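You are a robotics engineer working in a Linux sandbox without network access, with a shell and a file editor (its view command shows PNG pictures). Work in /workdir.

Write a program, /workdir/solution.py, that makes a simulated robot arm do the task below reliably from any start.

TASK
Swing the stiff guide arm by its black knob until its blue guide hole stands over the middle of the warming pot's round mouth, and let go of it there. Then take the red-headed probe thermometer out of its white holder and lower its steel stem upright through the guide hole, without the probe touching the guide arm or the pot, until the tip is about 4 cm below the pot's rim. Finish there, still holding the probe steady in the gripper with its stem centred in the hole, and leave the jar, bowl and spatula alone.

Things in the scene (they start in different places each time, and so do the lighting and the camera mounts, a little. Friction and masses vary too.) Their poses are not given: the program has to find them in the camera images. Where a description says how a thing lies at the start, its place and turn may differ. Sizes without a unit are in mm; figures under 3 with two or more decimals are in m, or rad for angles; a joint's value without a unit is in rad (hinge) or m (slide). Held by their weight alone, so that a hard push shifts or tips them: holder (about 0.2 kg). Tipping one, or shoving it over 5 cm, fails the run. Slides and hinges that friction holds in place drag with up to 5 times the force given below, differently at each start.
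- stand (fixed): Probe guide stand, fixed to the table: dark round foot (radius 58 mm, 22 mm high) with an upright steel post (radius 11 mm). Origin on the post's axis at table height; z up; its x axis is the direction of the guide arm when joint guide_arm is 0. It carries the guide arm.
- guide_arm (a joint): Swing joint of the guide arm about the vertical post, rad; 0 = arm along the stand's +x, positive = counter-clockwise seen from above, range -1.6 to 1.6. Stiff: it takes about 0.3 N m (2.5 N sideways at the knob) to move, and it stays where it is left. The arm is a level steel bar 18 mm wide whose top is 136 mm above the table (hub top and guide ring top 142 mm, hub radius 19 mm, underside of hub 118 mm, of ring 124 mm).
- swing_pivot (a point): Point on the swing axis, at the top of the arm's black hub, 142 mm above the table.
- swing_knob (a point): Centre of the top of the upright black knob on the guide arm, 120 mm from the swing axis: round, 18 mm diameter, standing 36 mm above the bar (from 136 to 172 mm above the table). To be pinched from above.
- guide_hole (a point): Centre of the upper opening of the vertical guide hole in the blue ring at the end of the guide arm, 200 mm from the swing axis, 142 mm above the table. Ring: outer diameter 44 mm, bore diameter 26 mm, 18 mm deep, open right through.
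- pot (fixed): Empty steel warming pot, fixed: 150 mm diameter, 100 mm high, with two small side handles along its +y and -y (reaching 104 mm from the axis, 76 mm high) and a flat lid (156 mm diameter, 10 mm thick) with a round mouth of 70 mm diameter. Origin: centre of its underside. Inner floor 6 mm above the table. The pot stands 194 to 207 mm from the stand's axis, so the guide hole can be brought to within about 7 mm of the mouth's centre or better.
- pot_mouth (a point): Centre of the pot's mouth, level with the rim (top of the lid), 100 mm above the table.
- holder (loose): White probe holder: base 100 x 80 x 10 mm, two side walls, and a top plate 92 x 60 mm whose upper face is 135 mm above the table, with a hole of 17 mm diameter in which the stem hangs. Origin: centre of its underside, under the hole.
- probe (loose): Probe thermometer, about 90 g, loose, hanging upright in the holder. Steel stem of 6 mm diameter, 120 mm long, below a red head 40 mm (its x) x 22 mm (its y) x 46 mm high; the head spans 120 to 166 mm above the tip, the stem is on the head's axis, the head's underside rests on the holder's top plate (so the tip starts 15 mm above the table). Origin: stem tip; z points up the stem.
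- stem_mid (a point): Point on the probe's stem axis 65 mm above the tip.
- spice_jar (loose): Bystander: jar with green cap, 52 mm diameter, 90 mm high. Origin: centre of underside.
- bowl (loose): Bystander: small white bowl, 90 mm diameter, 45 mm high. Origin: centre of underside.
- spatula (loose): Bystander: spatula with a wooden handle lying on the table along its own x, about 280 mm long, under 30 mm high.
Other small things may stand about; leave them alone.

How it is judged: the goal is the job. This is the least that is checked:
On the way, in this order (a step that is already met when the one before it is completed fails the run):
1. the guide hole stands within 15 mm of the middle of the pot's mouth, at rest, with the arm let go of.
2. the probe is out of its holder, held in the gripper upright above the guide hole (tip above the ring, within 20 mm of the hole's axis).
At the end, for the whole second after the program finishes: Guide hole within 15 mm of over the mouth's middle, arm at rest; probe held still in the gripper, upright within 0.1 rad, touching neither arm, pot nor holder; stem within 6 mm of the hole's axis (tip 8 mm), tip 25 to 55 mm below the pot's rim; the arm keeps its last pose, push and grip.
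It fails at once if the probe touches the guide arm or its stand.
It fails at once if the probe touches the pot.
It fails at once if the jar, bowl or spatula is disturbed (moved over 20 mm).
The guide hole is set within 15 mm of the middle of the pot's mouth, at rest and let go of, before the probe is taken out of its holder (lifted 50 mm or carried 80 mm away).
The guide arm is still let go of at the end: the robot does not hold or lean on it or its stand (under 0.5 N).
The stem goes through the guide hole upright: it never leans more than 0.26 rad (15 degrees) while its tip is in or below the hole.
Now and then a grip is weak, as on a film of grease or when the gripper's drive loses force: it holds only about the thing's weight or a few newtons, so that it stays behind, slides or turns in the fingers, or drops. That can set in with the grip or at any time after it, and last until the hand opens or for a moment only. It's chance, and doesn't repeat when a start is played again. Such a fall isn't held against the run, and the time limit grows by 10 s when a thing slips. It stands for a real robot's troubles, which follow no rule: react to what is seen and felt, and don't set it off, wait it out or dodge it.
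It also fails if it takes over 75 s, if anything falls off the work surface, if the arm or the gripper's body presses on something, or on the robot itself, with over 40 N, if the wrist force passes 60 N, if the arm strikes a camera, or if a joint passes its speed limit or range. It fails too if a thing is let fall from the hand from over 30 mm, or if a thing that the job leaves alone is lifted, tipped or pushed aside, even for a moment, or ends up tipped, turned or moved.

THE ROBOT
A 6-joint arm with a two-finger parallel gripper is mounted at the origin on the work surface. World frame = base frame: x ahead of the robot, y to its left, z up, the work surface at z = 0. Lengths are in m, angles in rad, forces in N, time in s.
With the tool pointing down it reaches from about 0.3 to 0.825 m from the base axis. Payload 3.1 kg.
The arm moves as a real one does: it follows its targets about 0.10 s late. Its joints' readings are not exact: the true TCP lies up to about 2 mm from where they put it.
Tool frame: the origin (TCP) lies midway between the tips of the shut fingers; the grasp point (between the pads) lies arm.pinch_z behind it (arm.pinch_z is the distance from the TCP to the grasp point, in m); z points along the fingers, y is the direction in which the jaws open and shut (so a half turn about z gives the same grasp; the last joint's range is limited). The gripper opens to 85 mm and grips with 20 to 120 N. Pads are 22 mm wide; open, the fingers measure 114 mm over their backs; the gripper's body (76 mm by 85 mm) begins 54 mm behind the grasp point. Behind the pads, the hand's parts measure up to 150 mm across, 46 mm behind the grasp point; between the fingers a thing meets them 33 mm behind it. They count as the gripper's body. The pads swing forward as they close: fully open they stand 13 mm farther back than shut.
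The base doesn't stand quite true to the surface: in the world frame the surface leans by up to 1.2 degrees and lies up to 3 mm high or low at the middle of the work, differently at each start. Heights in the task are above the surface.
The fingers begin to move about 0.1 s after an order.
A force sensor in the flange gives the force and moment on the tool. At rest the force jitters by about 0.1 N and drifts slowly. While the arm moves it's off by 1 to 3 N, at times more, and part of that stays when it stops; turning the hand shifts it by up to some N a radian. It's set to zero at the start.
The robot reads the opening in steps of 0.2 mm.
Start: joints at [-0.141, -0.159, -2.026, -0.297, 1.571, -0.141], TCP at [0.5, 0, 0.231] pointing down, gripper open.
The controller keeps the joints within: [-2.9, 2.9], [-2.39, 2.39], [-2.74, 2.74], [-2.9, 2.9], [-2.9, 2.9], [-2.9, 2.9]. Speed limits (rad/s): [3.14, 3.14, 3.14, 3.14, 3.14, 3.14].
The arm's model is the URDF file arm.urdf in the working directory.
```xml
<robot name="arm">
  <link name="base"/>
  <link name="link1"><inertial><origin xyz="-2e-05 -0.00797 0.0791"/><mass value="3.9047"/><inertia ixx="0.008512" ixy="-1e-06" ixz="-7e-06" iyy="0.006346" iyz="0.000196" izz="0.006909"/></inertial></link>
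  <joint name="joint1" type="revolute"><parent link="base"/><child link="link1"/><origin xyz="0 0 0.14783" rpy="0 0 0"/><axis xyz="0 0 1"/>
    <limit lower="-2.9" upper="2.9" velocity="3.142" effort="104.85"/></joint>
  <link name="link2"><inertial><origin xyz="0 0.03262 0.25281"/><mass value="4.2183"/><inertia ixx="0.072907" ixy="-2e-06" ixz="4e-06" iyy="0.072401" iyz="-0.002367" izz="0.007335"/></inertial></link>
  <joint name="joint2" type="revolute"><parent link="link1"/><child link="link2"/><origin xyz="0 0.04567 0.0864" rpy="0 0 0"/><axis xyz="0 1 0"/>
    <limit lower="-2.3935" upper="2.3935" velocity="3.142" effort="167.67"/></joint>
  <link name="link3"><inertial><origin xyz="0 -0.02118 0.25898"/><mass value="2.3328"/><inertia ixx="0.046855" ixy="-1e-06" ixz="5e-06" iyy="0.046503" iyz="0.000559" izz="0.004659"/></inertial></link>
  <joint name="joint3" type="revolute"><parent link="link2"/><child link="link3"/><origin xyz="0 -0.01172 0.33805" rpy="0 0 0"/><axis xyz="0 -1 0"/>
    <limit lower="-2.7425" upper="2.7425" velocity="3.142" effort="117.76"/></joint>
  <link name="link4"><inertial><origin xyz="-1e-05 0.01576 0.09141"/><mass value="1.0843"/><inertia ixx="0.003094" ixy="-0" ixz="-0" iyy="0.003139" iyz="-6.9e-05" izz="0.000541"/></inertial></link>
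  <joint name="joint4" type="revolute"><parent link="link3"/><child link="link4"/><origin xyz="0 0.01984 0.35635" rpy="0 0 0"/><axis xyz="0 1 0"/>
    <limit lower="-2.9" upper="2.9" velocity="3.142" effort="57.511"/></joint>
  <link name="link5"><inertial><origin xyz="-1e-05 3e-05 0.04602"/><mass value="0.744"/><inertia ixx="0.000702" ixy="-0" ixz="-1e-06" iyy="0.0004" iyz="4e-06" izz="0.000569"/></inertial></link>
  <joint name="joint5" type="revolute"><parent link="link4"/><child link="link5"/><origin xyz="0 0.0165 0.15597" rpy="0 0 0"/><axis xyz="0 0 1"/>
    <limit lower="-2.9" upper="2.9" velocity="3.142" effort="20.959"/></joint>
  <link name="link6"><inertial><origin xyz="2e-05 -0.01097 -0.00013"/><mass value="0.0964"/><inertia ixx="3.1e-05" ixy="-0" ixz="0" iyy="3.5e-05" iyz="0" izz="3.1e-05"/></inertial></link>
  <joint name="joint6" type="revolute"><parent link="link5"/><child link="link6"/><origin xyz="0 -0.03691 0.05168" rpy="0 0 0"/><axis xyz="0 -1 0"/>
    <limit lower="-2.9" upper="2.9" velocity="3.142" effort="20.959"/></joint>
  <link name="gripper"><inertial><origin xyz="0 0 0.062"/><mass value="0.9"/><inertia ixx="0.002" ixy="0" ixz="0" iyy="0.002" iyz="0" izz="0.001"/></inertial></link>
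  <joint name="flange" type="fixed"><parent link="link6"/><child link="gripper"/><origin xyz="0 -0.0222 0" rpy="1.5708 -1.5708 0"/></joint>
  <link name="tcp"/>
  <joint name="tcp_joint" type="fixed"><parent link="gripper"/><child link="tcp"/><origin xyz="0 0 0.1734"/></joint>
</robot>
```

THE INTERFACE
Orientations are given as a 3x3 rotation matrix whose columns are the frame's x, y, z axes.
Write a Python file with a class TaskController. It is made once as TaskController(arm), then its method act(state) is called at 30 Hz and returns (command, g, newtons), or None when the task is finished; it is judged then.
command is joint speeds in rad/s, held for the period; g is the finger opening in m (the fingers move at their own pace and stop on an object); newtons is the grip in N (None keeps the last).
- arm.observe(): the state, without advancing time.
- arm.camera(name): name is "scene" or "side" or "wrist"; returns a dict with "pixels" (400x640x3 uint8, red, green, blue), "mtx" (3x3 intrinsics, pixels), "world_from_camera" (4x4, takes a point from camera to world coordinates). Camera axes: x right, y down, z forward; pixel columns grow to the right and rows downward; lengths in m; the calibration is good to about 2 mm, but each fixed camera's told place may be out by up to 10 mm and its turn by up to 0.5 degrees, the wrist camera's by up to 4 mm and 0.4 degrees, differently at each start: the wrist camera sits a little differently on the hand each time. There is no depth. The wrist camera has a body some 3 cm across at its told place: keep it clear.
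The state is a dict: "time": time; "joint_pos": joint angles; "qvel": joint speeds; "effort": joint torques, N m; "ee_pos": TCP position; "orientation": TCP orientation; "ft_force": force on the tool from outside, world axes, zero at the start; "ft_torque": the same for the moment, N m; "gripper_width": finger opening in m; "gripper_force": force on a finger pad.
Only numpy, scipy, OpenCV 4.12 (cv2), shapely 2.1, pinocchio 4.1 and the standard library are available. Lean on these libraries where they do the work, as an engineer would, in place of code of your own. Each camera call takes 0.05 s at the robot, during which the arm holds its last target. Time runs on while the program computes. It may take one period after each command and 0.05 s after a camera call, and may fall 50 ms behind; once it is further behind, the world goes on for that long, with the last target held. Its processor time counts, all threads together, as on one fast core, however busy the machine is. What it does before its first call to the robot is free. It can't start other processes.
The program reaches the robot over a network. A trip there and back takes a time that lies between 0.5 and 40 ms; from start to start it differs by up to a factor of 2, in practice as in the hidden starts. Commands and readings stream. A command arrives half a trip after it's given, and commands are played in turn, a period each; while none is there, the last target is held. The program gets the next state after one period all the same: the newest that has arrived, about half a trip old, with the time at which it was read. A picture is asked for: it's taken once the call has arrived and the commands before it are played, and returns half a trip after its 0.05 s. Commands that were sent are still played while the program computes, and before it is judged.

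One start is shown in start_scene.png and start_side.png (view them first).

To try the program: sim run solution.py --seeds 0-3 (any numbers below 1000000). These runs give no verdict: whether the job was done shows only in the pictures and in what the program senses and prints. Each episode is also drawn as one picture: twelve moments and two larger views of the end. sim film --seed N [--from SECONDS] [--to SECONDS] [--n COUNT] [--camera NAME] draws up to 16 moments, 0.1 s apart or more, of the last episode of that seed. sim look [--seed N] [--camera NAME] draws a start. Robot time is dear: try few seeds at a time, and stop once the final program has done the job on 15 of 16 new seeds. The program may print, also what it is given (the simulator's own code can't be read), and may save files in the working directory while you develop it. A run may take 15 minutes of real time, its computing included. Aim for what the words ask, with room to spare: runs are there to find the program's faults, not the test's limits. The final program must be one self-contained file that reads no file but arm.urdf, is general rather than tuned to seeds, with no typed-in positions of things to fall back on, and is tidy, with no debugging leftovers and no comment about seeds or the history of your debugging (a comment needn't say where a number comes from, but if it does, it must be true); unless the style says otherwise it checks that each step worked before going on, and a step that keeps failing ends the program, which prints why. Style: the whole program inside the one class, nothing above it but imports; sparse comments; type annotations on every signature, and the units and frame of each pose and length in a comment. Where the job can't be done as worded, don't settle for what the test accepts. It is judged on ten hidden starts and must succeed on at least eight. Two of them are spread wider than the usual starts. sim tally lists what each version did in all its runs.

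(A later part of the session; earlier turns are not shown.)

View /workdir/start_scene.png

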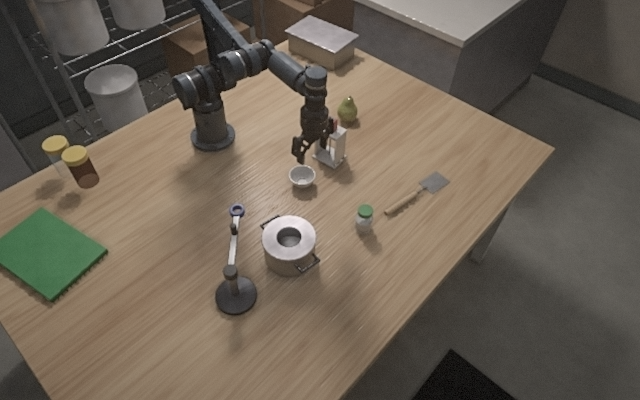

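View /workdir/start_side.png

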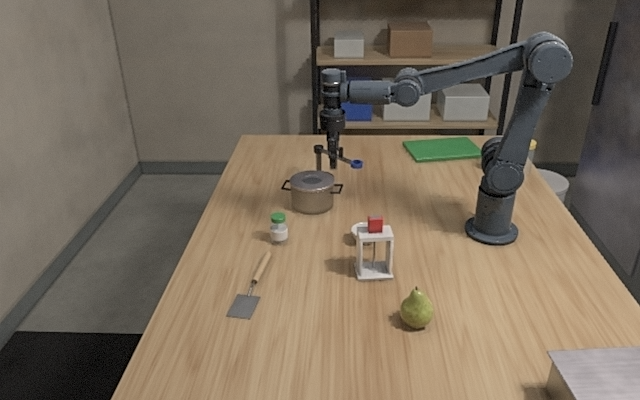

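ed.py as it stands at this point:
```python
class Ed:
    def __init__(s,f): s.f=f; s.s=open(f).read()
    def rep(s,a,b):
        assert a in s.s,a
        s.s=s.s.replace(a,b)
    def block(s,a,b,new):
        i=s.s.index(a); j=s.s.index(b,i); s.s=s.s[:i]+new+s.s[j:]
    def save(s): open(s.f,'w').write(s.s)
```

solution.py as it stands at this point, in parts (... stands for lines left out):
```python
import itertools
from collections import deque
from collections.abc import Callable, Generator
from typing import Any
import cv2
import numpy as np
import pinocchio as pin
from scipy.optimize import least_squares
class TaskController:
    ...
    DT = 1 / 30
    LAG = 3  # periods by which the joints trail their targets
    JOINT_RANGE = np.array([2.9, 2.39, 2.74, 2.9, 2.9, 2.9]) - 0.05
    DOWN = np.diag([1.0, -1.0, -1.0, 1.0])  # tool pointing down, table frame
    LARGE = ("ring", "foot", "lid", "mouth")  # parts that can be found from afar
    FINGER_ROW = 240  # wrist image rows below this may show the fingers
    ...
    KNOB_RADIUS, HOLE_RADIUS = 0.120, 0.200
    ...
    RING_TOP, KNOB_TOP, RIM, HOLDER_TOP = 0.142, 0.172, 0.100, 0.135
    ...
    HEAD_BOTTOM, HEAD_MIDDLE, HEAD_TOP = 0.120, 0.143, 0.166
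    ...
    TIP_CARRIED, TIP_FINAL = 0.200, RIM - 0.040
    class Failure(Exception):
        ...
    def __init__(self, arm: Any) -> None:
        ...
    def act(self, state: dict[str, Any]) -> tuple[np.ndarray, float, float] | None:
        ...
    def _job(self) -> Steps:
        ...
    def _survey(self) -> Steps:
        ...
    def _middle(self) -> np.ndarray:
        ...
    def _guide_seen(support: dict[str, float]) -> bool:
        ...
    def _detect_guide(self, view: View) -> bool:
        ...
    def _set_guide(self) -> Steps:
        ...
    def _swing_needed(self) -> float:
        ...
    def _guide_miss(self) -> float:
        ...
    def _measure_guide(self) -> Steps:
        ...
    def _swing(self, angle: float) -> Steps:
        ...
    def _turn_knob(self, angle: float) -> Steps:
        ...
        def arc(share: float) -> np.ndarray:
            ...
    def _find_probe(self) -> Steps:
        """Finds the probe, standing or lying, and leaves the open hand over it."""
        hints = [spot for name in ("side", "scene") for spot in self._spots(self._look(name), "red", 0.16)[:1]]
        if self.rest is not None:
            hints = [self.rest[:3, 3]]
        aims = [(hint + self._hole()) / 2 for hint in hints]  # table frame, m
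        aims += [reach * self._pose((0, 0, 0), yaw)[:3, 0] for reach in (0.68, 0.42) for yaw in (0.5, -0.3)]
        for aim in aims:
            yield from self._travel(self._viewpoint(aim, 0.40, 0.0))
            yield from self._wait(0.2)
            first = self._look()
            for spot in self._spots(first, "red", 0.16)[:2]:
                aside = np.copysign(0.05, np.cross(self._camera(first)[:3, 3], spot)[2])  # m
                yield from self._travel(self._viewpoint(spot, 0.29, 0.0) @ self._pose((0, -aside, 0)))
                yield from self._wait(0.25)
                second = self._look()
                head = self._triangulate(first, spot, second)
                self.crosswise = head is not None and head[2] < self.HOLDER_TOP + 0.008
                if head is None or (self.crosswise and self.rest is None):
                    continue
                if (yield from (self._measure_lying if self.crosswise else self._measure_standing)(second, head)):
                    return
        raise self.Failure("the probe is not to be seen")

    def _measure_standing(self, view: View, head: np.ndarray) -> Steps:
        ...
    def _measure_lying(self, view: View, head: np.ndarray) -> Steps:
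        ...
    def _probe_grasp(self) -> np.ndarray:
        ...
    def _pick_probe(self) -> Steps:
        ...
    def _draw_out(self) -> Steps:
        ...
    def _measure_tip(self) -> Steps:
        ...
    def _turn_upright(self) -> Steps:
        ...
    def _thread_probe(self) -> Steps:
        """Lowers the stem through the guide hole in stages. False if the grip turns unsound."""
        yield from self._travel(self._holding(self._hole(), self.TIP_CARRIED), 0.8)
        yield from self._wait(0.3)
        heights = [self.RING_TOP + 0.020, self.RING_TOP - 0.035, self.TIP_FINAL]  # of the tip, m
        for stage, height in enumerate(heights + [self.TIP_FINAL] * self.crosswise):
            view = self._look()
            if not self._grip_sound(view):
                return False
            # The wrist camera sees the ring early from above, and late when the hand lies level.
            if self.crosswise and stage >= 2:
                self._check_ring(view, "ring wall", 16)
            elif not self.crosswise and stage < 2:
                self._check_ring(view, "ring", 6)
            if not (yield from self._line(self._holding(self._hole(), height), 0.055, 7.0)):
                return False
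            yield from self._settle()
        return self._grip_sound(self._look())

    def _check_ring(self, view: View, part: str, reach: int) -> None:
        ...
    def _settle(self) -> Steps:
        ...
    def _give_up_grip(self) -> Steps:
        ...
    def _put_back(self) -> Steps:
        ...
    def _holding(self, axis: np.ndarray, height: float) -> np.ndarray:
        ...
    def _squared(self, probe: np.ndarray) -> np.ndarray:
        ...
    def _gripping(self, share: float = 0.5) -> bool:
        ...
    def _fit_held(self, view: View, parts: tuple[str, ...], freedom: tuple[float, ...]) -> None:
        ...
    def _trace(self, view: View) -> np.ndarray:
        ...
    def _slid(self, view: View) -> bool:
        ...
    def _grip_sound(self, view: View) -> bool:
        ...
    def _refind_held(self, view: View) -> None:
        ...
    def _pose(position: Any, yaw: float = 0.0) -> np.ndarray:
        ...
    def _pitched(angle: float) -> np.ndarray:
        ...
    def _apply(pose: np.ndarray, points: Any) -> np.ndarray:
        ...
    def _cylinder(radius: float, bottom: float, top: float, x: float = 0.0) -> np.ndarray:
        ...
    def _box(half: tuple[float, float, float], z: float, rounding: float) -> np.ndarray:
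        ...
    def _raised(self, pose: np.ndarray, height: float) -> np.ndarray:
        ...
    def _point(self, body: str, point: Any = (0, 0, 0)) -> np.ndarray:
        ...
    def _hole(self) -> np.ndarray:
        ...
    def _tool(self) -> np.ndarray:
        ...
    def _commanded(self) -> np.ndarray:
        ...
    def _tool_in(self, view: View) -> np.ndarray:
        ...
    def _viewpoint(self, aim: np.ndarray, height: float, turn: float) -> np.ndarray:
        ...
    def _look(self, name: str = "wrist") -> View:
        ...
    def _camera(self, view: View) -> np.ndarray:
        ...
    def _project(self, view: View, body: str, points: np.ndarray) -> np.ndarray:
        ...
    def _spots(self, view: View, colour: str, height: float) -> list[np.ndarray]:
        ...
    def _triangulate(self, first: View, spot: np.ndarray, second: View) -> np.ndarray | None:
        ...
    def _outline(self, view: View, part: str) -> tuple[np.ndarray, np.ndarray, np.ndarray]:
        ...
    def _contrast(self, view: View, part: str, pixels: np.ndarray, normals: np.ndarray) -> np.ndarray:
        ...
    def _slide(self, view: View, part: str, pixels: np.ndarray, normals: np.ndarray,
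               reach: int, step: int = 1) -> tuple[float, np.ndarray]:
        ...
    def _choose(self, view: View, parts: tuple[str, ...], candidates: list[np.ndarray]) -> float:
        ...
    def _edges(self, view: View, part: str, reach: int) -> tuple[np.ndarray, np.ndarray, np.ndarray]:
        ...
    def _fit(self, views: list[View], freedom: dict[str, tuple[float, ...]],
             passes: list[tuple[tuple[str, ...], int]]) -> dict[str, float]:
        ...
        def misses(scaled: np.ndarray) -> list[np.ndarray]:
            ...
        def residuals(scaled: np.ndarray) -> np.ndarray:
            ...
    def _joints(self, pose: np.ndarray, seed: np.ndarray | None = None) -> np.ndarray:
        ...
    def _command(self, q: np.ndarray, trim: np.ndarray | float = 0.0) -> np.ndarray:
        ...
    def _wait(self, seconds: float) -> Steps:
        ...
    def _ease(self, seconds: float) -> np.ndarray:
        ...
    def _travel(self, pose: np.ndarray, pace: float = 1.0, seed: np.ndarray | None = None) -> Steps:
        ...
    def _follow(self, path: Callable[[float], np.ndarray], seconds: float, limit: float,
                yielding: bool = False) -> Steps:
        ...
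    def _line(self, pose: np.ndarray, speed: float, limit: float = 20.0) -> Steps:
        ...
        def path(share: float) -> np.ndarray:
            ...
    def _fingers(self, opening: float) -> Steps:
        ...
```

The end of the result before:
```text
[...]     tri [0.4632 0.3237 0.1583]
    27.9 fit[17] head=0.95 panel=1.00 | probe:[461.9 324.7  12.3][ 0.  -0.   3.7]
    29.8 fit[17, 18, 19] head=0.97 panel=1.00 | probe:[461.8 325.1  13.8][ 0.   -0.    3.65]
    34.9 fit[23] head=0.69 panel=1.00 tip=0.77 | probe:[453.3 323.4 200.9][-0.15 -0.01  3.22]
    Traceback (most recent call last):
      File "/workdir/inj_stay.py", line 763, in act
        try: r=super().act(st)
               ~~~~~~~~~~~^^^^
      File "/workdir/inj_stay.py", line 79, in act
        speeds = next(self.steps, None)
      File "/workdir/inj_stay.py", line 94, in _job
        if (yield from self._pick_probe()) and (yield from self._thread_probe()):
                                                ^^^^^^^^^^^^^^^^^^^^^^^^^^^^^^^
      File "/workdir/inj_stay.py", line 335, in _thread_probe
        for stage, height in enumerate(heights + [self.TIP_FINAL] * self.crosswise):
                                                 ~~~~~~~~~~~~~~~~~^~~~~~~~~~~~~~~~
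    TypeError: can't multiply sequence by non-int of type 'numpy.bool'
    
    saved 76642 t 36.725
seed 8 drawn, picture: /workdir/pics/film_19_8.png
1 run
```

```bash
cd /workdir; python3 - <<'E'
from ed import Ed
e=Ed('solution.py')
e.rep('head is not None and head[2] < self.HOLDER_TOP + 0.008','head is not None and bool(head[2] < self.HOLDER_TOP + 0.008)')
e.rep('heights + [self.TIP_FINAL] * self.crosswise','heights + heights[-1:] if self.crosswise else heights')
e.save()
E
cat solution.py; awk 'length>120' solution.py
```

```text
import itertools
from collections import deque
from collections.abc import Callable, Generator
from typing import Any

import cv2
import numpy as np
import pinocchio as pin
from scipy.optimize import least_squares


class TaskController:
    """Swings the guide over the pot, then threads the probe through it.

    Lengths are in m and angles in rad. A pose is a 4x4 matrix. The table frame lies in the
    work surface, z up; it differs from the world frame only by the surface's lean and height.
    """

    Steps = Generator[np.ndarray, None, Any]  # yields joint speeds, rad/s
    View = dict[str, Any]

    DT = 1 / 30
    LAG = 3  # periods by which the joints trail their targets
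    JOINT_RANGE = np.array([2.9, 2.39, 2.74, 2.9, 2.9, 2.9]) - 0.05
    DOWN = np.diag([1.0, -1.0, -1.0, 1.0])  # tool pointing down, table frame
    LARGE = ("ring", "foot", "lid", "mouth")  # parts that can be found from afar
    FINGER_ROW = 240  # wrist image rows below this may show the fingers

    # m, from the swing axis
    KNOB_RADIUS, HOLE_RADIUS = 0.120, 0.200
    # m, above the table
    RING_TOP, KNOB_TOP, RIM, HOLDER_TOP = 0.142, 0.172, 0.100, 0.135
    # m, above the probe's tip
    HEAD_BOTTOM, HEAD_MIDDLE, HEAD_TOP = 0.120, 0.143, 0.166
    # m, height of the probe's tip above the table
    TIP_CARRIED, TIP_FINAL = 0.200, RIM - 0.040

    class Failure(Exception):
        pass

    def __init__(self, arm: Any) -> None:
        cv2.setNumThreads(1)
        self.arm = arm
        self.model = pin.buildModelFromUrdf("arm.urdf")
        self.data = self.model.createData()
        self.tcp = self.model.getFrameId("tcp")
        self.state: dict[str, Any] = {}
        self.target = np.zeros(6)  # joint targets, rad
        self.plan = deque(maxlen=self.LAG)  # the latest targets without trim, rad
        self.opening, self.grip = 0.085, 40.0  # m, N
        self.camera_in_tool = np.eye(4)  # told wrist camera pose, tool frame, m
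        # Estimated poses, m. table: world frame; mount: true wrist camera in the told one's
        # frame; the others: table frame, the stand's x axis running along the guide arm.
        self.poses = {name: np.eye(4) for name in ("table", "mount", "stand", "pot", "probe")}
        # Convex parts: body, points (body frame, m), image channel that is higher inside.
        self.parts = {
            "ring": ("stand", self._cylinder(0.022, self.RING_TOP, self.RING_TOP, self.HOLE_RADIUS), "bluer"),
            "ring wall": ("stand", self._cylinder(0.022, 0.124, self.RING_TOP, self.HOLE_RADIUS), "bluer"),
            "knob": ("stand", self._cylinder(0.009, 0.136, self.KNOB_TOP, self.KNOB_RADIUS), "dark"),
            "hub": ("stand", self._cylinder(0.019, self.RING_TOP, self.RING_TOP), "dark"),
            "foot": ("stand", self._cylinder(0.058, 0.018, 0.022), "grey"),
            "lid": ("pot", self._cylinder(0.078, self.RIM, self.RIM), "grey"),
            "mouth": ("pot", self._cylinder(0.035, self.RIM, self.RIM), "dark"),
            "head": ("probe", self._box((0.020, 0.011, 0.023), self.HEAD_MIDDLE, 0.003), "darker red"),
            "panel": ("probe", self._box((0.015, 0.0068, 0.0), self.HEAD_TOP, 0.0), "not red"),
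            "tip": ("probe", self._cylinder(0.003, 0.008, 0.070), "dark"),
            "stem": ("probe", self._cylinder(0.003, 0.002, self.HEAD_BOTTOM), "grey"),
        }
        self.rest: np.ndarray | None = None  # the probe's pose in its holder, table frame, m
        self.held = np.eye(4)  # the probe's pose, tool frame, m
        self.mark = np.zeros((0, 2))  # where the held probe last showed in the wrist image, pixels
        self.width = 0.0  # the head's width between the pads, m
        self.crosswise = False  # the stem lies across the fingers, as after a pick from the table
        self.steps = self._job()

    def act(self, state: dict[str, Any]) -> tuple[np.ndarray, float, float] | None:
        self.state = state
        try:
            speeds = next(self.steps, None)
        except self.Failure as reason:
            print(f"Stopped: {reason}")
            return None
        return None if speeds is None else (speeds, self.opening, self.grip)

    # ---- The job ----

    def _job(self) -> Steps:
        self.target = self.state["joint_pos"].copy()
        self.camera_in_tool = np.linalg.inv(self._tool()) @ self.arm.camera("wrist")["world_from_camera"]
        yield from self._survey()
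        yield from self._set_guide()
        for _ in range(4):
            yield from self._find_probe()
            if (yield from self._pick_probe()) and (yield from self._thread_probe()):
                return
            yield from self._give_up_grip()
        raise self.Failure("the probe keeps slipping in the gripper")

    def _survey(self) -> Steps:
        """Finds the stand and the pot, and calibrates the wrist camera and the table on them."""
        scene = self._look("scene")
        aim = self._middle() if self._detect_guide(scene) else self._tool()[:3, 3]  # table frame, m
        for turn in (0.0, 1.4, -1.4):
            yield from self._travel(self._viewpoint(aim, 0.47, turn))
            yield from self._wait(0.7)
            # At rest the joints creep onto their targets, which shows where those are.
            self.target = self.state["joint_pos"].copy()
            views = [self._look()]
            if self._detect_guide(views[0]):
                break
            aim = next(iter(self._spots(views[0], "blue", self.RING_TOP)), aim)
        else:
            raise self.Failure("the guide arm and the pot are not to be seen")
        for turn in (1.4, -1.4):
            yield from self._travel(self._viewpoint(self._middle(), 0.36, turn))
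            yield from self._wait(0.3)
            views.append(self._look())
        freedom = {
            "mount": (0.0025, 0.0025, 0.0015, 0.004, 0.004, 0.004),
            "table": (0, 0, 0.01, 0.006, 0.006, 0),
            "stand": (0.02, 0.02, 0, 0, 0, 0.1),
            "pot": (0.02, 0.02, 0, 0, 0, 0),
        }
        support = self._fit(views, freedom, [(self.LARGE, 10), (self.LARGE + ("knob", "hub"), 0)])
        if not self._guide_seen(support):
            raise self.Failure("the views of the stand and the pot disagree")

    def _middle(self) -> np.ndarray:
        return (self._hole() + self._point("stand") + 2 * self._point("pot")) / 4

    @staticmethod
    def _guide_seen(support: dict[str, float]) -> bool:
        return min(support["ring"], support["foot"], support["lid"], support["mouth"]) > 0.3

    def _detect_guide(self, view: View) -> bool:
        """Starts from a blue spot and searches round it for the stand, then round that for the pot."""
        turns = [self._pose((0, 0, 0), angle) for angle in np.radians(np.arange(0, 360, 3))]
        back, ahead = self._pose((-self.HOLE_RADIUS, 0, 0)), self._pose((self.HOLE_RADIUS, 0, 0))
        for ring in self._spots(view, "blue", self.RING_TOP - 0.005)[:6]:
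            self._choose(view, ("foot", "knob"), [self._pose((*ring[:2], 0)) @ turn @ back for turn in turns])
            self._choose(view, ("lid", "mouth"), [self.poses["stand"] @ turn @ ahead for turn in turns])
            freedom = {"stand": (0.02, 0.02, 0, 0, 0, 0.1), "pot": (0.02, 0.02, 0, 0, 0, 0)}
            if view["wrist"]:
                freedom["table"] = (0, 0, 0.005, 0, 0, 0)
            if self._guide_seen(self._fit([view], freedom, [(self.LARGE, 6)])):
                return True
        return False

    def _set_guide(self) -> Steps:
        for attempt in range(4):
            yield from self._swing(self._swing_needed())
            yield from self._measure_guide()
            if abs(self._swing_needed()) * self.HOLE_RADIUS < 0.004 or (attempt and self._guide_miss() < 0.010):
                return
        raise self.Failure("the guide hole would not come over the pot's mouth")

    def _swing_needed(self) -> float:
        pot = np.linalg.inv(self.poses["stand"]) @ self.poses["pot"]  # stand frame, m
        return float(np.arctan2(pot[1, 3], pot[0, 3]))

    def _guide_miss(self) -> float:
        """Level distance from the guide hole to the middle of the mouth, m."""
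        return float(np.linalg.norm((self._hole() - self._point("pot"))[:2]))

    def _measure_guide(self) -> Steps:
        stand = self.poses["stand"]
        for aim, height in ((self._point("pot"), 0.24), (self._middle(), 0.42)):
            yield from self._travel(self._viewpoint(aim, height, 0.0))
            yield from self._wait(0.3)
            view = self._look()
            self._choose(view, ("ring",), [stand @ self._pose((0, 0, 0), a) for a in np.arange(-3.2, 3.2, 0.03)])
            freedom = {"stand": (0.0005, 0.0005, 0, 0, 0, 0.1)}
            if self._fit([view], freedom, [(("ring",), 5), (("ring", "hub"), 0)])["ring"] > 0.6:
                return
        raise self.Failure("the guide ring is not to be seen after the swing")

    def _swing(self, angle: float) -> Steps:
        """Pinches the knob with the jaws across the bar, turns the arm by angle and lets go."""
        stand = self.poses["stand"]
        # Tool poses, stand frame, m
        grasps = [self._pose((self.KNOB_RADIUS, 0, 0.146), yaw) @ self.DOWN for yaw in (0, np.pi)]
        halfway = stand @ self._pose((0, 0, 0), angle / 2)
        grasp = min(grasps, key=lambda pose: abs(self._joints(halfway @ pose)[5]))
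        self.opening, self.grip = 0.055, 30.0
        yield from self._travel(self._raised(stand @ grasp, 0.06))
        yield from self._wait(0.2)
        if (yield from self._line(stand @ grasp, 0.10)):
            yield from self._wait(0.2)
            yield from self._fingers(0.0)
            # The second turn makes up what the drag has held back from the first.
            for _ in range(2):
                if not 0.012 < self.state["gripper_width"] < 0.024 or not (yield from self._turn_knob(angle)):
                    break
        yield from self._fingers(0.055)
        yield from self._line(self._raised(self._commanded(), 0.06), 0.15)
        self.opening = 0.085

    def _turn_knob(self, angle: float) -> Steps:
        """Carries the hand round the swing axis to an angle in the stand frame."""
        stand = self.poses["stand"]
        start, now = (np.linalg.inv(stand) @ pose for pose in (self._commanded(), self._tool()))  # stand frame, m
        left = angle - np.arctan2(now[1, 3], now[0, 3])

        def arc(share: float) -> np.ndarray:
            return stand @ self._pose((0, 0, 0), share * left) @ start

        done = yield from self._follow(arc, 0.5 + abs(left) * self.KNOB_RADIUS / 0.055, 38.0, yielding=True)
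        yield from self._wait(0.25)
        return done

    def _find_probe(self) -> Steps:
        """Finds the probe, standing or lying, and leaves the open hand over it."""
        hints = [spot for name in ("side", "scene") for spot in self._spots(self._look(name), "red", 0.16)[:1]]
        if self.rest is not None:
            hints = [self.rest[:3, 3]]
        aims = [(hint + self._hole()) / 2 for hint in hints]  # table frame, m
        aims += [reach * self._pose((0, 0, 0), yaw)[:3, 0] for reach in (0.68, 0.42) for yaw in (0.5, -0.3)]
        for aim in aims:
            yield from self._travel(self._viewpoint(aim, 0.40, 0.0))
            yield from self._wait(0.2)
            first = self._look()
            for spot in self._spots(first, "red", 0.16)[:2]:
                aside = np.copysign(0.05, np.cross(self._camera(first)[:3, 3], spot)[2])  # m
                yield from self._travel(self._viewpoint(spot, 0.29, 0.0) @ self._pose((0, -aside, 0)))
                yield from self._wait(0.25)
                second = self._look()
                head = self._triangulate(first, spot, second)
                self.crosswise = head is not None and bool(head[2] < self.HOLDER_TOP + 0.008)
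                if head is None or (self.crosswise and self.rest is None):
                    continue
                if (yield from (self._measure_lying if self.crosswise else self._measure_standing)(second, head)):
                    return
        raise self.Failure("the probe is not to be seen")

    def _measure_standing(self, view: View, head: np.ndarray) -> Steps:
        parts = ("head", "panel")
        tip = (*head[:2], self.HOLDER_TOP - self.HEAD_BOTTOM)  # table frame, m
        self._choose(view, parts, [self._pose(tip, yaw) for yaw in np.arange(0, np.pi, 0.1)])
        freedom = {"probe": (0.01, 0.01, 0.004, 0, 0, 0.3)}
        self._fit([view], freedom, [(parts, 5), (parts, 0)])
        views = [view]
        for back in (0.06, 0.0):
            yield from self._travel(self._raised(self._probe_grasp(), 0.07) @ self._pose((-back, 0, 0)))
            yield from self._wait(0.3)
            views.append({**self._look(), "rows": 300})
        return min(self._fit(views, freedom, [(parts, 12), (parts, 0)]).values()) > 0.35

    def _measure_lying(self, view: View, head: np.ndarray) -> Steps:
        parts = ("head", "stem")
        floor = self.RIM if head[2] > self.RIM - 0.02 else 0.0  # m
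        level = self._pitched(np.pi / 2)
        self._choose(view, parts, [
            self._pose((*head[:2], floor + half), yaw) @ level @ self._pose((0, 0, -self.HEAD_MIDDLE), roll)
            for yaw in np.arange(0, 2 * np.pi, 0.04) for half, roll in ((0.020, 0.0), (0.011, np.pi / 2))])
        freedom = {"probe": (0.01, 0.01, 0.01, 0.06, 0.06, 0.01)}
        self._fit([view], {"probe": (0.004, 0.004, 0.01, 0.02, 0.02, 0)}, [(parts, 5)])
        views = [view]
        for side in (0.05, -0.05):
            yield from self._travel(self._raised(self._probe_grasp(), 0.22) @ self._pose((0, side, 0)))
            yield from self._wait(0.3)
            views.append(self._look())
        return min(self._fit(views, freedom, [(parts, 8), (parts, 0)]).values()) > 0.3

    def _probe_grasp(self) -> np.ndarray:
        """Tool pose (table frame, m) for gripping the probe's head from above."""
        probe = self.poses["probe"]
        if self.crosswise:
            head = self._point("probe", (0, 0, self.HEAD_MIDDLE))
            grasp = self._pose((*head[:2], max(head[2] - 0.012, 0.005)), np.arctan2(-probe[1, 2], -probe[0, 2]))
            roll = self._joints(grasp @ self.DOWN)[5]
            # Beyond the last joint's range, the closing jaws turn the probe the rest of the way.
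            return grasp @ self.DOWN @ self._pose((0, 0, 0), np.clip(roll, -2.78, 2.78) - roll)
        grasps = [probe @ self._pose((0, 0, 0.131), yaw) @ self.DOWN for yaw in (0, np.pi)]
        return min(grasps, key=lambda pose: abs(self._joints(pose)[5]))

    def _pick_probe(self) -> Steps:
        """Grips the head and lifts the probe clear, stem upright. False if the grip is unsound."""
        probe, grasp = self.poses["probe"], self._probe_grasp()
        if self.rest is None:
            self.rest = probe
        self.width = 0.040 if abs(probe[2, 0]) < 0.7 and self.crosswise else 0.022
        self.opening, self.grip = self.width + 0.030, 60.0
< truncated lines 283-464 >
...y(points) @ pose[:3, :3].T + pose[:3, 3]

    @staticmethod
    def _cylinder(radius: float, bottom: float, top: float, x: float = 0.0) -> np.ndarray:
        angles = np.linspace(0, 2 * np.pi, 48, endpoint=False)
        return np.array([(x + radius * np.cos(a), radius * np.sin(a), z) for z in {bottom, top} for a in angles])

    @staticmethod
    def _box(half: tuple[float, float, float], z: float, rounding: float) -> np.ndarray:
        rays = np.array([r for r in itertools.product((-1, 0, 1), repeat=3) if any(r)], float)
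        ball = rounding * rays / np.linalg.norm(rays, axis=1, keepdims=True)
        corners = np.array(list(itertools.product((-1, 1), repeat=3))) * (np.array(half) - rounding)
        return np.unique((corners[:, None] + ball).reshape(-1, 3), axis=0) + (0, 0, z)

    def _raised(self, pose: np.ndarray, height: float) -> np.ndarray:
        return self._pose((0, 0, height)) @ pose

    def _point(self, body: str, point: Any = (0, 0, 0)) -> np.ndarray:
        """A point of a body (body frame, m) in the table frame, m."""
        return self._apply(self.poses[body], point)

    def _hole(self) -> np.ndarray:
        return self._point("stand", (self.HOLE_RADIUS, 0, self.RING_TOP))

    def _tool(self) -> np.ndarray:
        """The measured tool pose, table frame, m."""
        world = pin.SE3(np.array(self.state["orientation"]), np.array(self.state["ee_pos"])).homogeneous
        return np.linalg.inv(self.poses["table"]) @ world

    def _commanded(self) -> np.ndarray:
        """The tool pose at the joint targets, table frame, m."""
        pin.framesForwardKinematics(self.model, self.data, self.target)
        return np.linalg.inv(self.poses["table"]) @ self.data.oMf[self.tcp].homogeneous

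    def _tool_in(self, view: View) -> np.ndarray:
        """The tool pose when a wrist view was taken, table frame, m."""
        return np.linalg.inv(self.poses["table"]) @ view["world_from_camera"] @ np.linalg.inv(self.camera_in_tool)

    def _viewpoint(self, aim: np.ndarray, height: float, turn: float) -> np.ndarray:
        """Tool pose (table frame, m) that puts the wrist camera over aim, turned from straight ahead."""
        over = self._pose((aim[0], aim[1], height), np.arctan2(aim[1], aim[0]) + turn) @ self.DOWN
        pose = over @ self._pose((0.02 - self.camera_in_tool[0, 3], -self.camera_in_tool[1, 3], 0))
        reach = np.linalg.norm(pose[:2, 3])
        furthest = 0.2 + np.sqrt(0.66 ** 2 - height ** 2)  # m, with the elbow still bent
        pose[:2, 3] *= np.clip(reach, 0.36, furthest) / reach
        return pose

    # ---- Vision ----

    def _look(self, name: str = "wrist") -> View:
        shot = self.arm.camera(name)
        red, green, blue = cv2.split(cv2.GaussianBlur(shot["pixels"].astype(np.float32), (0, 0), 0.8))
        redness = np.maximum(red - green - 2 * np.abs(green - blue), 0) / (red + 20)
        dark = -(red + green + blue) / 500
        channels = {
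            "blue": (blue - np.maximum(red, green)) / (blue + 20),
            "red": redness,
            "bluer": (blue - (red + green) / 2) / 150,
            "darker red": redness + 0.5 * dark,
            "not red": -redness,
            "grey": (blue - red) / 150,
            "dark": dark,
        }
        wrist = name == "wrist"
        return {**shot, **channels, "wrist": wrist, "rows": self.FINGER_ROW if wrist else len(red) - 3}

    def _camera(self, view: View) -> np.ndarray:
        """Camera pose, table frame, m."""
        told = np.linalg.inv(self.poses["table"]) @ view["world_from_camera"]
        return told @ self.poses["mount"] if view["wrist"] else told

    def _project(self, view: View, body: str, points: np.ndarray) -> np.ndarray:
        """Pixels of points given in a body's frame, m."""
        rays = self._apply(np.linalg.inv(self._camera(view)) @ self.poses[body], points) @ view["mtx"].T
        return rays[:, :2] / np.maximum(rays[:, 2:], 1e-3)

    def _spots(self, view: View, colour: str, height: float) -> list[np.ndarray]:
        """Small patches of a colour within reach, most vivid first, placed at a height (table frame, m)."""
        camera = self._camera(view)
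        spots = []
        for rank, level in enumerate((0.13, 0.05)):
            mask = cv2.morphologyEx((view[colour] > level).astype(np.uint8), cv2.MORPH_CLOSE, np.ones((5, 5)))
            count, labels, stats, centres = cv2.connectedComponentsWithStats(mask)
            for i in 1 + np.flatnonzero(stats[1:count, cv2.CC_STAT_AREA] > 15):
                ray = camera[:3, :3] @ np.linalg.solve(view["mtx"], [*centres[i], 1])
                depth = (height - camera[2, 3]) / ray[2]
                point = camera[:3, 3] + depth * ray
                size = depth * stats[i, 2:4].max() / view["mtx"][0, 0]  # m
                new = all(np.linalg.norm(point - spot[-1]) > 0.005 for spot in spots)
                if new and 0.012 < size < 0.11 and 0.2 < np.hypot(*point[:2]) < 0.95 and point[0] > 0:
                    spots.append((rank, -np.percentile(view[colour][labels == i], 80), i, point))
        return [spot[-1] for spot in sorted(spots)]

    def _triangulate(self, first: View, spot: np.ndarray, second: View) -> np.ndarray | None:
        """Where the line of sight to a red spot crosses one from the second view (table frame, m)."""
        eyes = self._camera(first)[:3, 3], self._camera(second)[:3, 3]
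        for other in self._spots(second, "red", spot[2]):
            rays = spot - eyes[0], other - eyes[1]
            depths = np.linalg.lstsq(np.c_[rays[0], -rays[1]], eyes[1] - eyes[0], rcond=None)[0]
            points = [eye + depth * ray for eye, depth, ray in zip(eyes, depths, rays)]
            if np.linalg.norm(points[0] - points[1]) < 0.02 and -0.04 < points[1][2] < 0.23:
                return points[1]
        return None

    def _outline(self, view: View, part: str) -> tuple[np.ndarray, np.ndarray, np.ndarray]:
        """Points on a part's silhouette (body frame, m), their pixels and their outward normals."""
        body, points, _ = self.parts[part]
        pixels = self._project(view, body, points)
        hull = cv2.convexHull(pixels.astype(np.float32), returnPoints=False).ravel()
        loop = np.append(hull, hull[0])
        sides = np.diff(pixels[loop], axis=0)
        lengths = np.linalg.norm(sides, axis=1) + 1e-9
        place = np.interp((np.arange(64) + 0.5) / 64 * lengths.sum(), np.r_[0, lengths.cumsum()], np.arange(len(loop)))
        side = place.astype(int)
        share = (place - side)[:, None]
        samples = (1 - share) * points[loop[side]] + share * points[loop[side + 1]]
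        normals = sides[side, ::-1] * (1, -1) / lengths[side, None]
        return samples, self._project(view, body, samples), normals

    def _contrast(self, view: View, part: str, pixels: np.ndarray, normals: np.ndarray) -> np.ndarray:
        """How much the part's channel drops across the outline; zero where it can't be seen."""
        image = view[self.parts[part][2]]
        inner, outer = (cv2.remap(image, (pixels + side * normals).astype(np.float32), None, cv2.INTER_LINEAR)
                        for side in (-1, 1))
        limit = (image.shape[1] - 3, view["rows"])
        return (inner - outer) * np.all((pixels > 2) & (pixels < limit), axis=-1)

    def _slide(self, view: View, part: str, pixels: np.ndarray, normals: np.ndarray,
               reach: int, step: int = 1) -> tuple[float, np.ndarray]:
        """Best score of an outline shifted by up to reach pixels, and that shift."""
        shifts = np.mgrid[-reach:reach + 1:step, -reach:reach + 1:step].reshape(2, -1).T
        scores = np.tanh(self._contrast(view, part, pixels + shifts[:, None], normals) / 0.15).mean(axis=1)
        return float(scores.max()), shifts[scores.argmax()]

    def _choose(self, view: View, parts: tuple[str, ...], candidates: list[np.ndarray]) -> float:
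        """Gives the parts' body the candidate pose (table frame, m) that matches the picture best."""
        body = self.parts[parts[0]][0]
        scores = []
        for self.poses[body] in candidates:
            scores.append(np.mean([self._slide(view, p, *self._outline(view, p)[1:], 4, 2)[0] for p in parts]))
        self.poses[body] = candidates[int(np.argmax(scores))]
        return float(max(scores))

    def _edges(self, view: View, part: str, reach: int) -> tuple[np.ndarray, np.ndarray, np.ndarray]:
        """Silhouette points (body frame, m) with the edge pixels found for them and their normals."""
        points, pixels, normals = self._outline(view, part)
        pixels = pixels + self._slide(view, part, pixels, normals, reach)[1]
        offsets = np.linspace(-2.5, 2.5, 41)
        contrast = self._contrast(view, part, pixels + offsets[:, None, None] * normals, normals)
        best = contrast.argmax(axis=0)
        clear = (contrast.max(axis=0) > 0.05) & (best > 0) & (best < len(offsets) - 1)
        return points[clear], (pixels + offsets[best, None] * normals)[clear], normals[clear]

    def _fit(self, views: list[View], freedom: dict[str, tuple[float, ...]],
             passes: list[tuple[tuple[str, ...], int]]) -> dict[str, float]:
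        """Adjusts poses until the parts' outlines lie on the edges in the views.

        freedom: how far each pose may be off along (m) and about (rad) its own axes.
        passes: parts to use, and pixels to search. Returns the share of each outline that fits.
        """
        start = {name: self.poses[name] for name in freedom}
        spread = np.array(list(freedom.values()), float)
        free = spread > 0

        def misses(scaled: np.ndarray) -> list[np.ndarray]:
            changes = np.zeros_like(spread)
            changes[free] = scaled * spread[free]
            for name, change in zip(start, changes):
                self.poses[name] = start[name] @ pin.SE3(pin.exp3(change[3:]), change[:3]).homogeneous
            return [((self._project(view, self.parts[part][0], points) - pixels) * normals).sum(axis=1)
                    for view, part, points, pixels, normals in edges]

        def residuals(scaled: np.ndarray) -> np.ndarray:
            errors = np.concatenate(misses(scaled))
            return np.r_[0.5 * np.sign(errors) * np.sqrt(np.log1p(errors ** 2)), scaled]

        solution = np.zeros(free.sum())
        for parts, reach in passes:
            edges = [(view, part, *self._edges(view, part, reach)) for view in views for part in parts]
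            solution = least_squares(residuals, solution, max_nfev=15, xtol=1e-3, ftol=1e-4).x
        support = dict.fromkeys(parts, 0.0)
        for (_, part, *_), errors in zip(edges, misses(solution)):
            support[part] += np.sum(np.abs(errors) < 1.5) / 64 / len(views)
        return support

    # ---- Motion ----

    def _joints(self, pose: np.ndarray, seed: np.ndarray | None = None) -> np.ndarray:
        """Joint angles for a tool pose (table frame, m)."""
        goal = self.poses["table"] @ pose
        q = (self.target if seed is None else seed).copy()
        for _ in range(80):
            jacobian = pin.computeFrameJacobian(self.model, self.data, q, self.tcp, pin.LOCAL_WORLD_ALIGNED)
            now = pin.updateFramePlacement(self.model, self.data, self.tcp)
            error = np.r_[goal[:3, 3] - now.translation, pin.log3(goal[:3, :3] @ now.rotation.T)]
            if np.linalg.norm(error) < 1e-5:
                return (q + np.pi) % (2 * np.pi) - np.pi
            change = np.linalg.solve(jacobian.T @ jacobian + 1e-5 * np.eye(6), jacobian.T @ error)
            q += change / max(1.0, np.abs(change).max() / 0.25)
        raise self.Failure("a pose is out of the arm's reach")

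    def _command(self, q: np.ndarray, trim: np.ndarray | float = 0.0) -> np.ndarray:
        if np.any(np.abs(q) > self.JOINT_RANGE):
            raise self.Failure("a move would leave the joints' range")
        self.plan.append(q)
        speeds = np.clip((q + trim - self.target) / self.DT, -2.6, 2.6)
        self.target = self.target + speeds * self.DT
        return speeds

    def _wait(self, seconds: float) -> Steps:
        for _ in range(round(seconds / self.DT)):
            yield self._command(self.target)

    def _ease(self, seconds: float) -> np.ndarray:
        return (1 - np.cos(np.linspace(0, np.pi, int(seconds / self.DT) + 2)[1:])) / 2

    def _travel(self, pose: np.ndarray, pace: float = 1.0, seed: np.ndarray | None = None) -> Steps:
        """Joint-space move through free air to a tool pose (table frame, m)."""
        start = self.target
        change = self._joints(pose, seed) - start
        seconds = (0.35 + np.max(np.abs(change) / (0.9, 0.9, 1.0, 1.2, 1.4, 1.7))) / pace
        for share in self._ease(seconds):
            yield self._command(start + share * change)

    def _follow(self, path: Callable[[float], np.ndarray], seconds: float, limit: float,
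                yielding: bool = False) -> Steps:
        """Tracks path(0..1) (tool poses, table frame, m). False if the force changes by over limit, N.

        In free air a trim makes up for the joints' friction; when yielding, the tool instead
        gives way to forces along its x and z.
        """
        force = self.state["ft_force"]
        trim, give = np.zeros(6), np.zeros(3)  # rad; tool frame, m
        for share in [*self._ease(seconds), *[1.0] * self.LAG]:
            push = self.state["orientation"].T @ (self.state["ft_force"] - force)  # tool frame, N
            if np.linalg.norm(push) > limit:
                yield self._command(self.state["joint_pos"])
                return False
            if yielding:
                give = np.clip(give + 0.0008 * self.DT * (push - np.clip(push, -2, 2)) * (1, 0, 1), -0.006, 0.006)
            else:
                trim = np.clip(trim + 0.12 * (self.plan[0] - self.state["joint_pos"]), -0.012, 0.012)
            yield self._command(self._joints(path(share) @ self._pose(give)), trim)
        yield self._command(self.plan[-1])
        return True

    def _line(self, pose: np.ndarray, speed: float, limit: float = 20.0) -> Steps:
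        """Straight move to a tool pose (table frame, m) at a mean speed, m/s."""
        start = self._commanded()
        shift = pose[:3, 3] - start[:3, 3]
        turn = pin.log3(start[:3, :3].T @ pose[:3, :3])

        def path(share: float) -> np.ndarray:
            return pin.SE3(start[:3, :3] @ pin.exp3(share * turn), start[:3, 3] + share * shift).homogeneous

        seconds = 0.25 + max(np.linalg.norm(shift) / speed, np.linalg.norm(turn) / 0.8)
        return (yield from self._follow(path, seconds, limit))

    def _fingers(self, opening: float) -> Steps:
        """Orders an opening, m, and waits until the fingers have stopped."""
        self.opening = opening
        yield from self._wait(0.2)
        for _ in range(15):
            width = self.state["gripper_width"]
            yield from self._wait(0.1)
            if abs(self.state["gripper_width"] - width) < 0.0005:
                return
```

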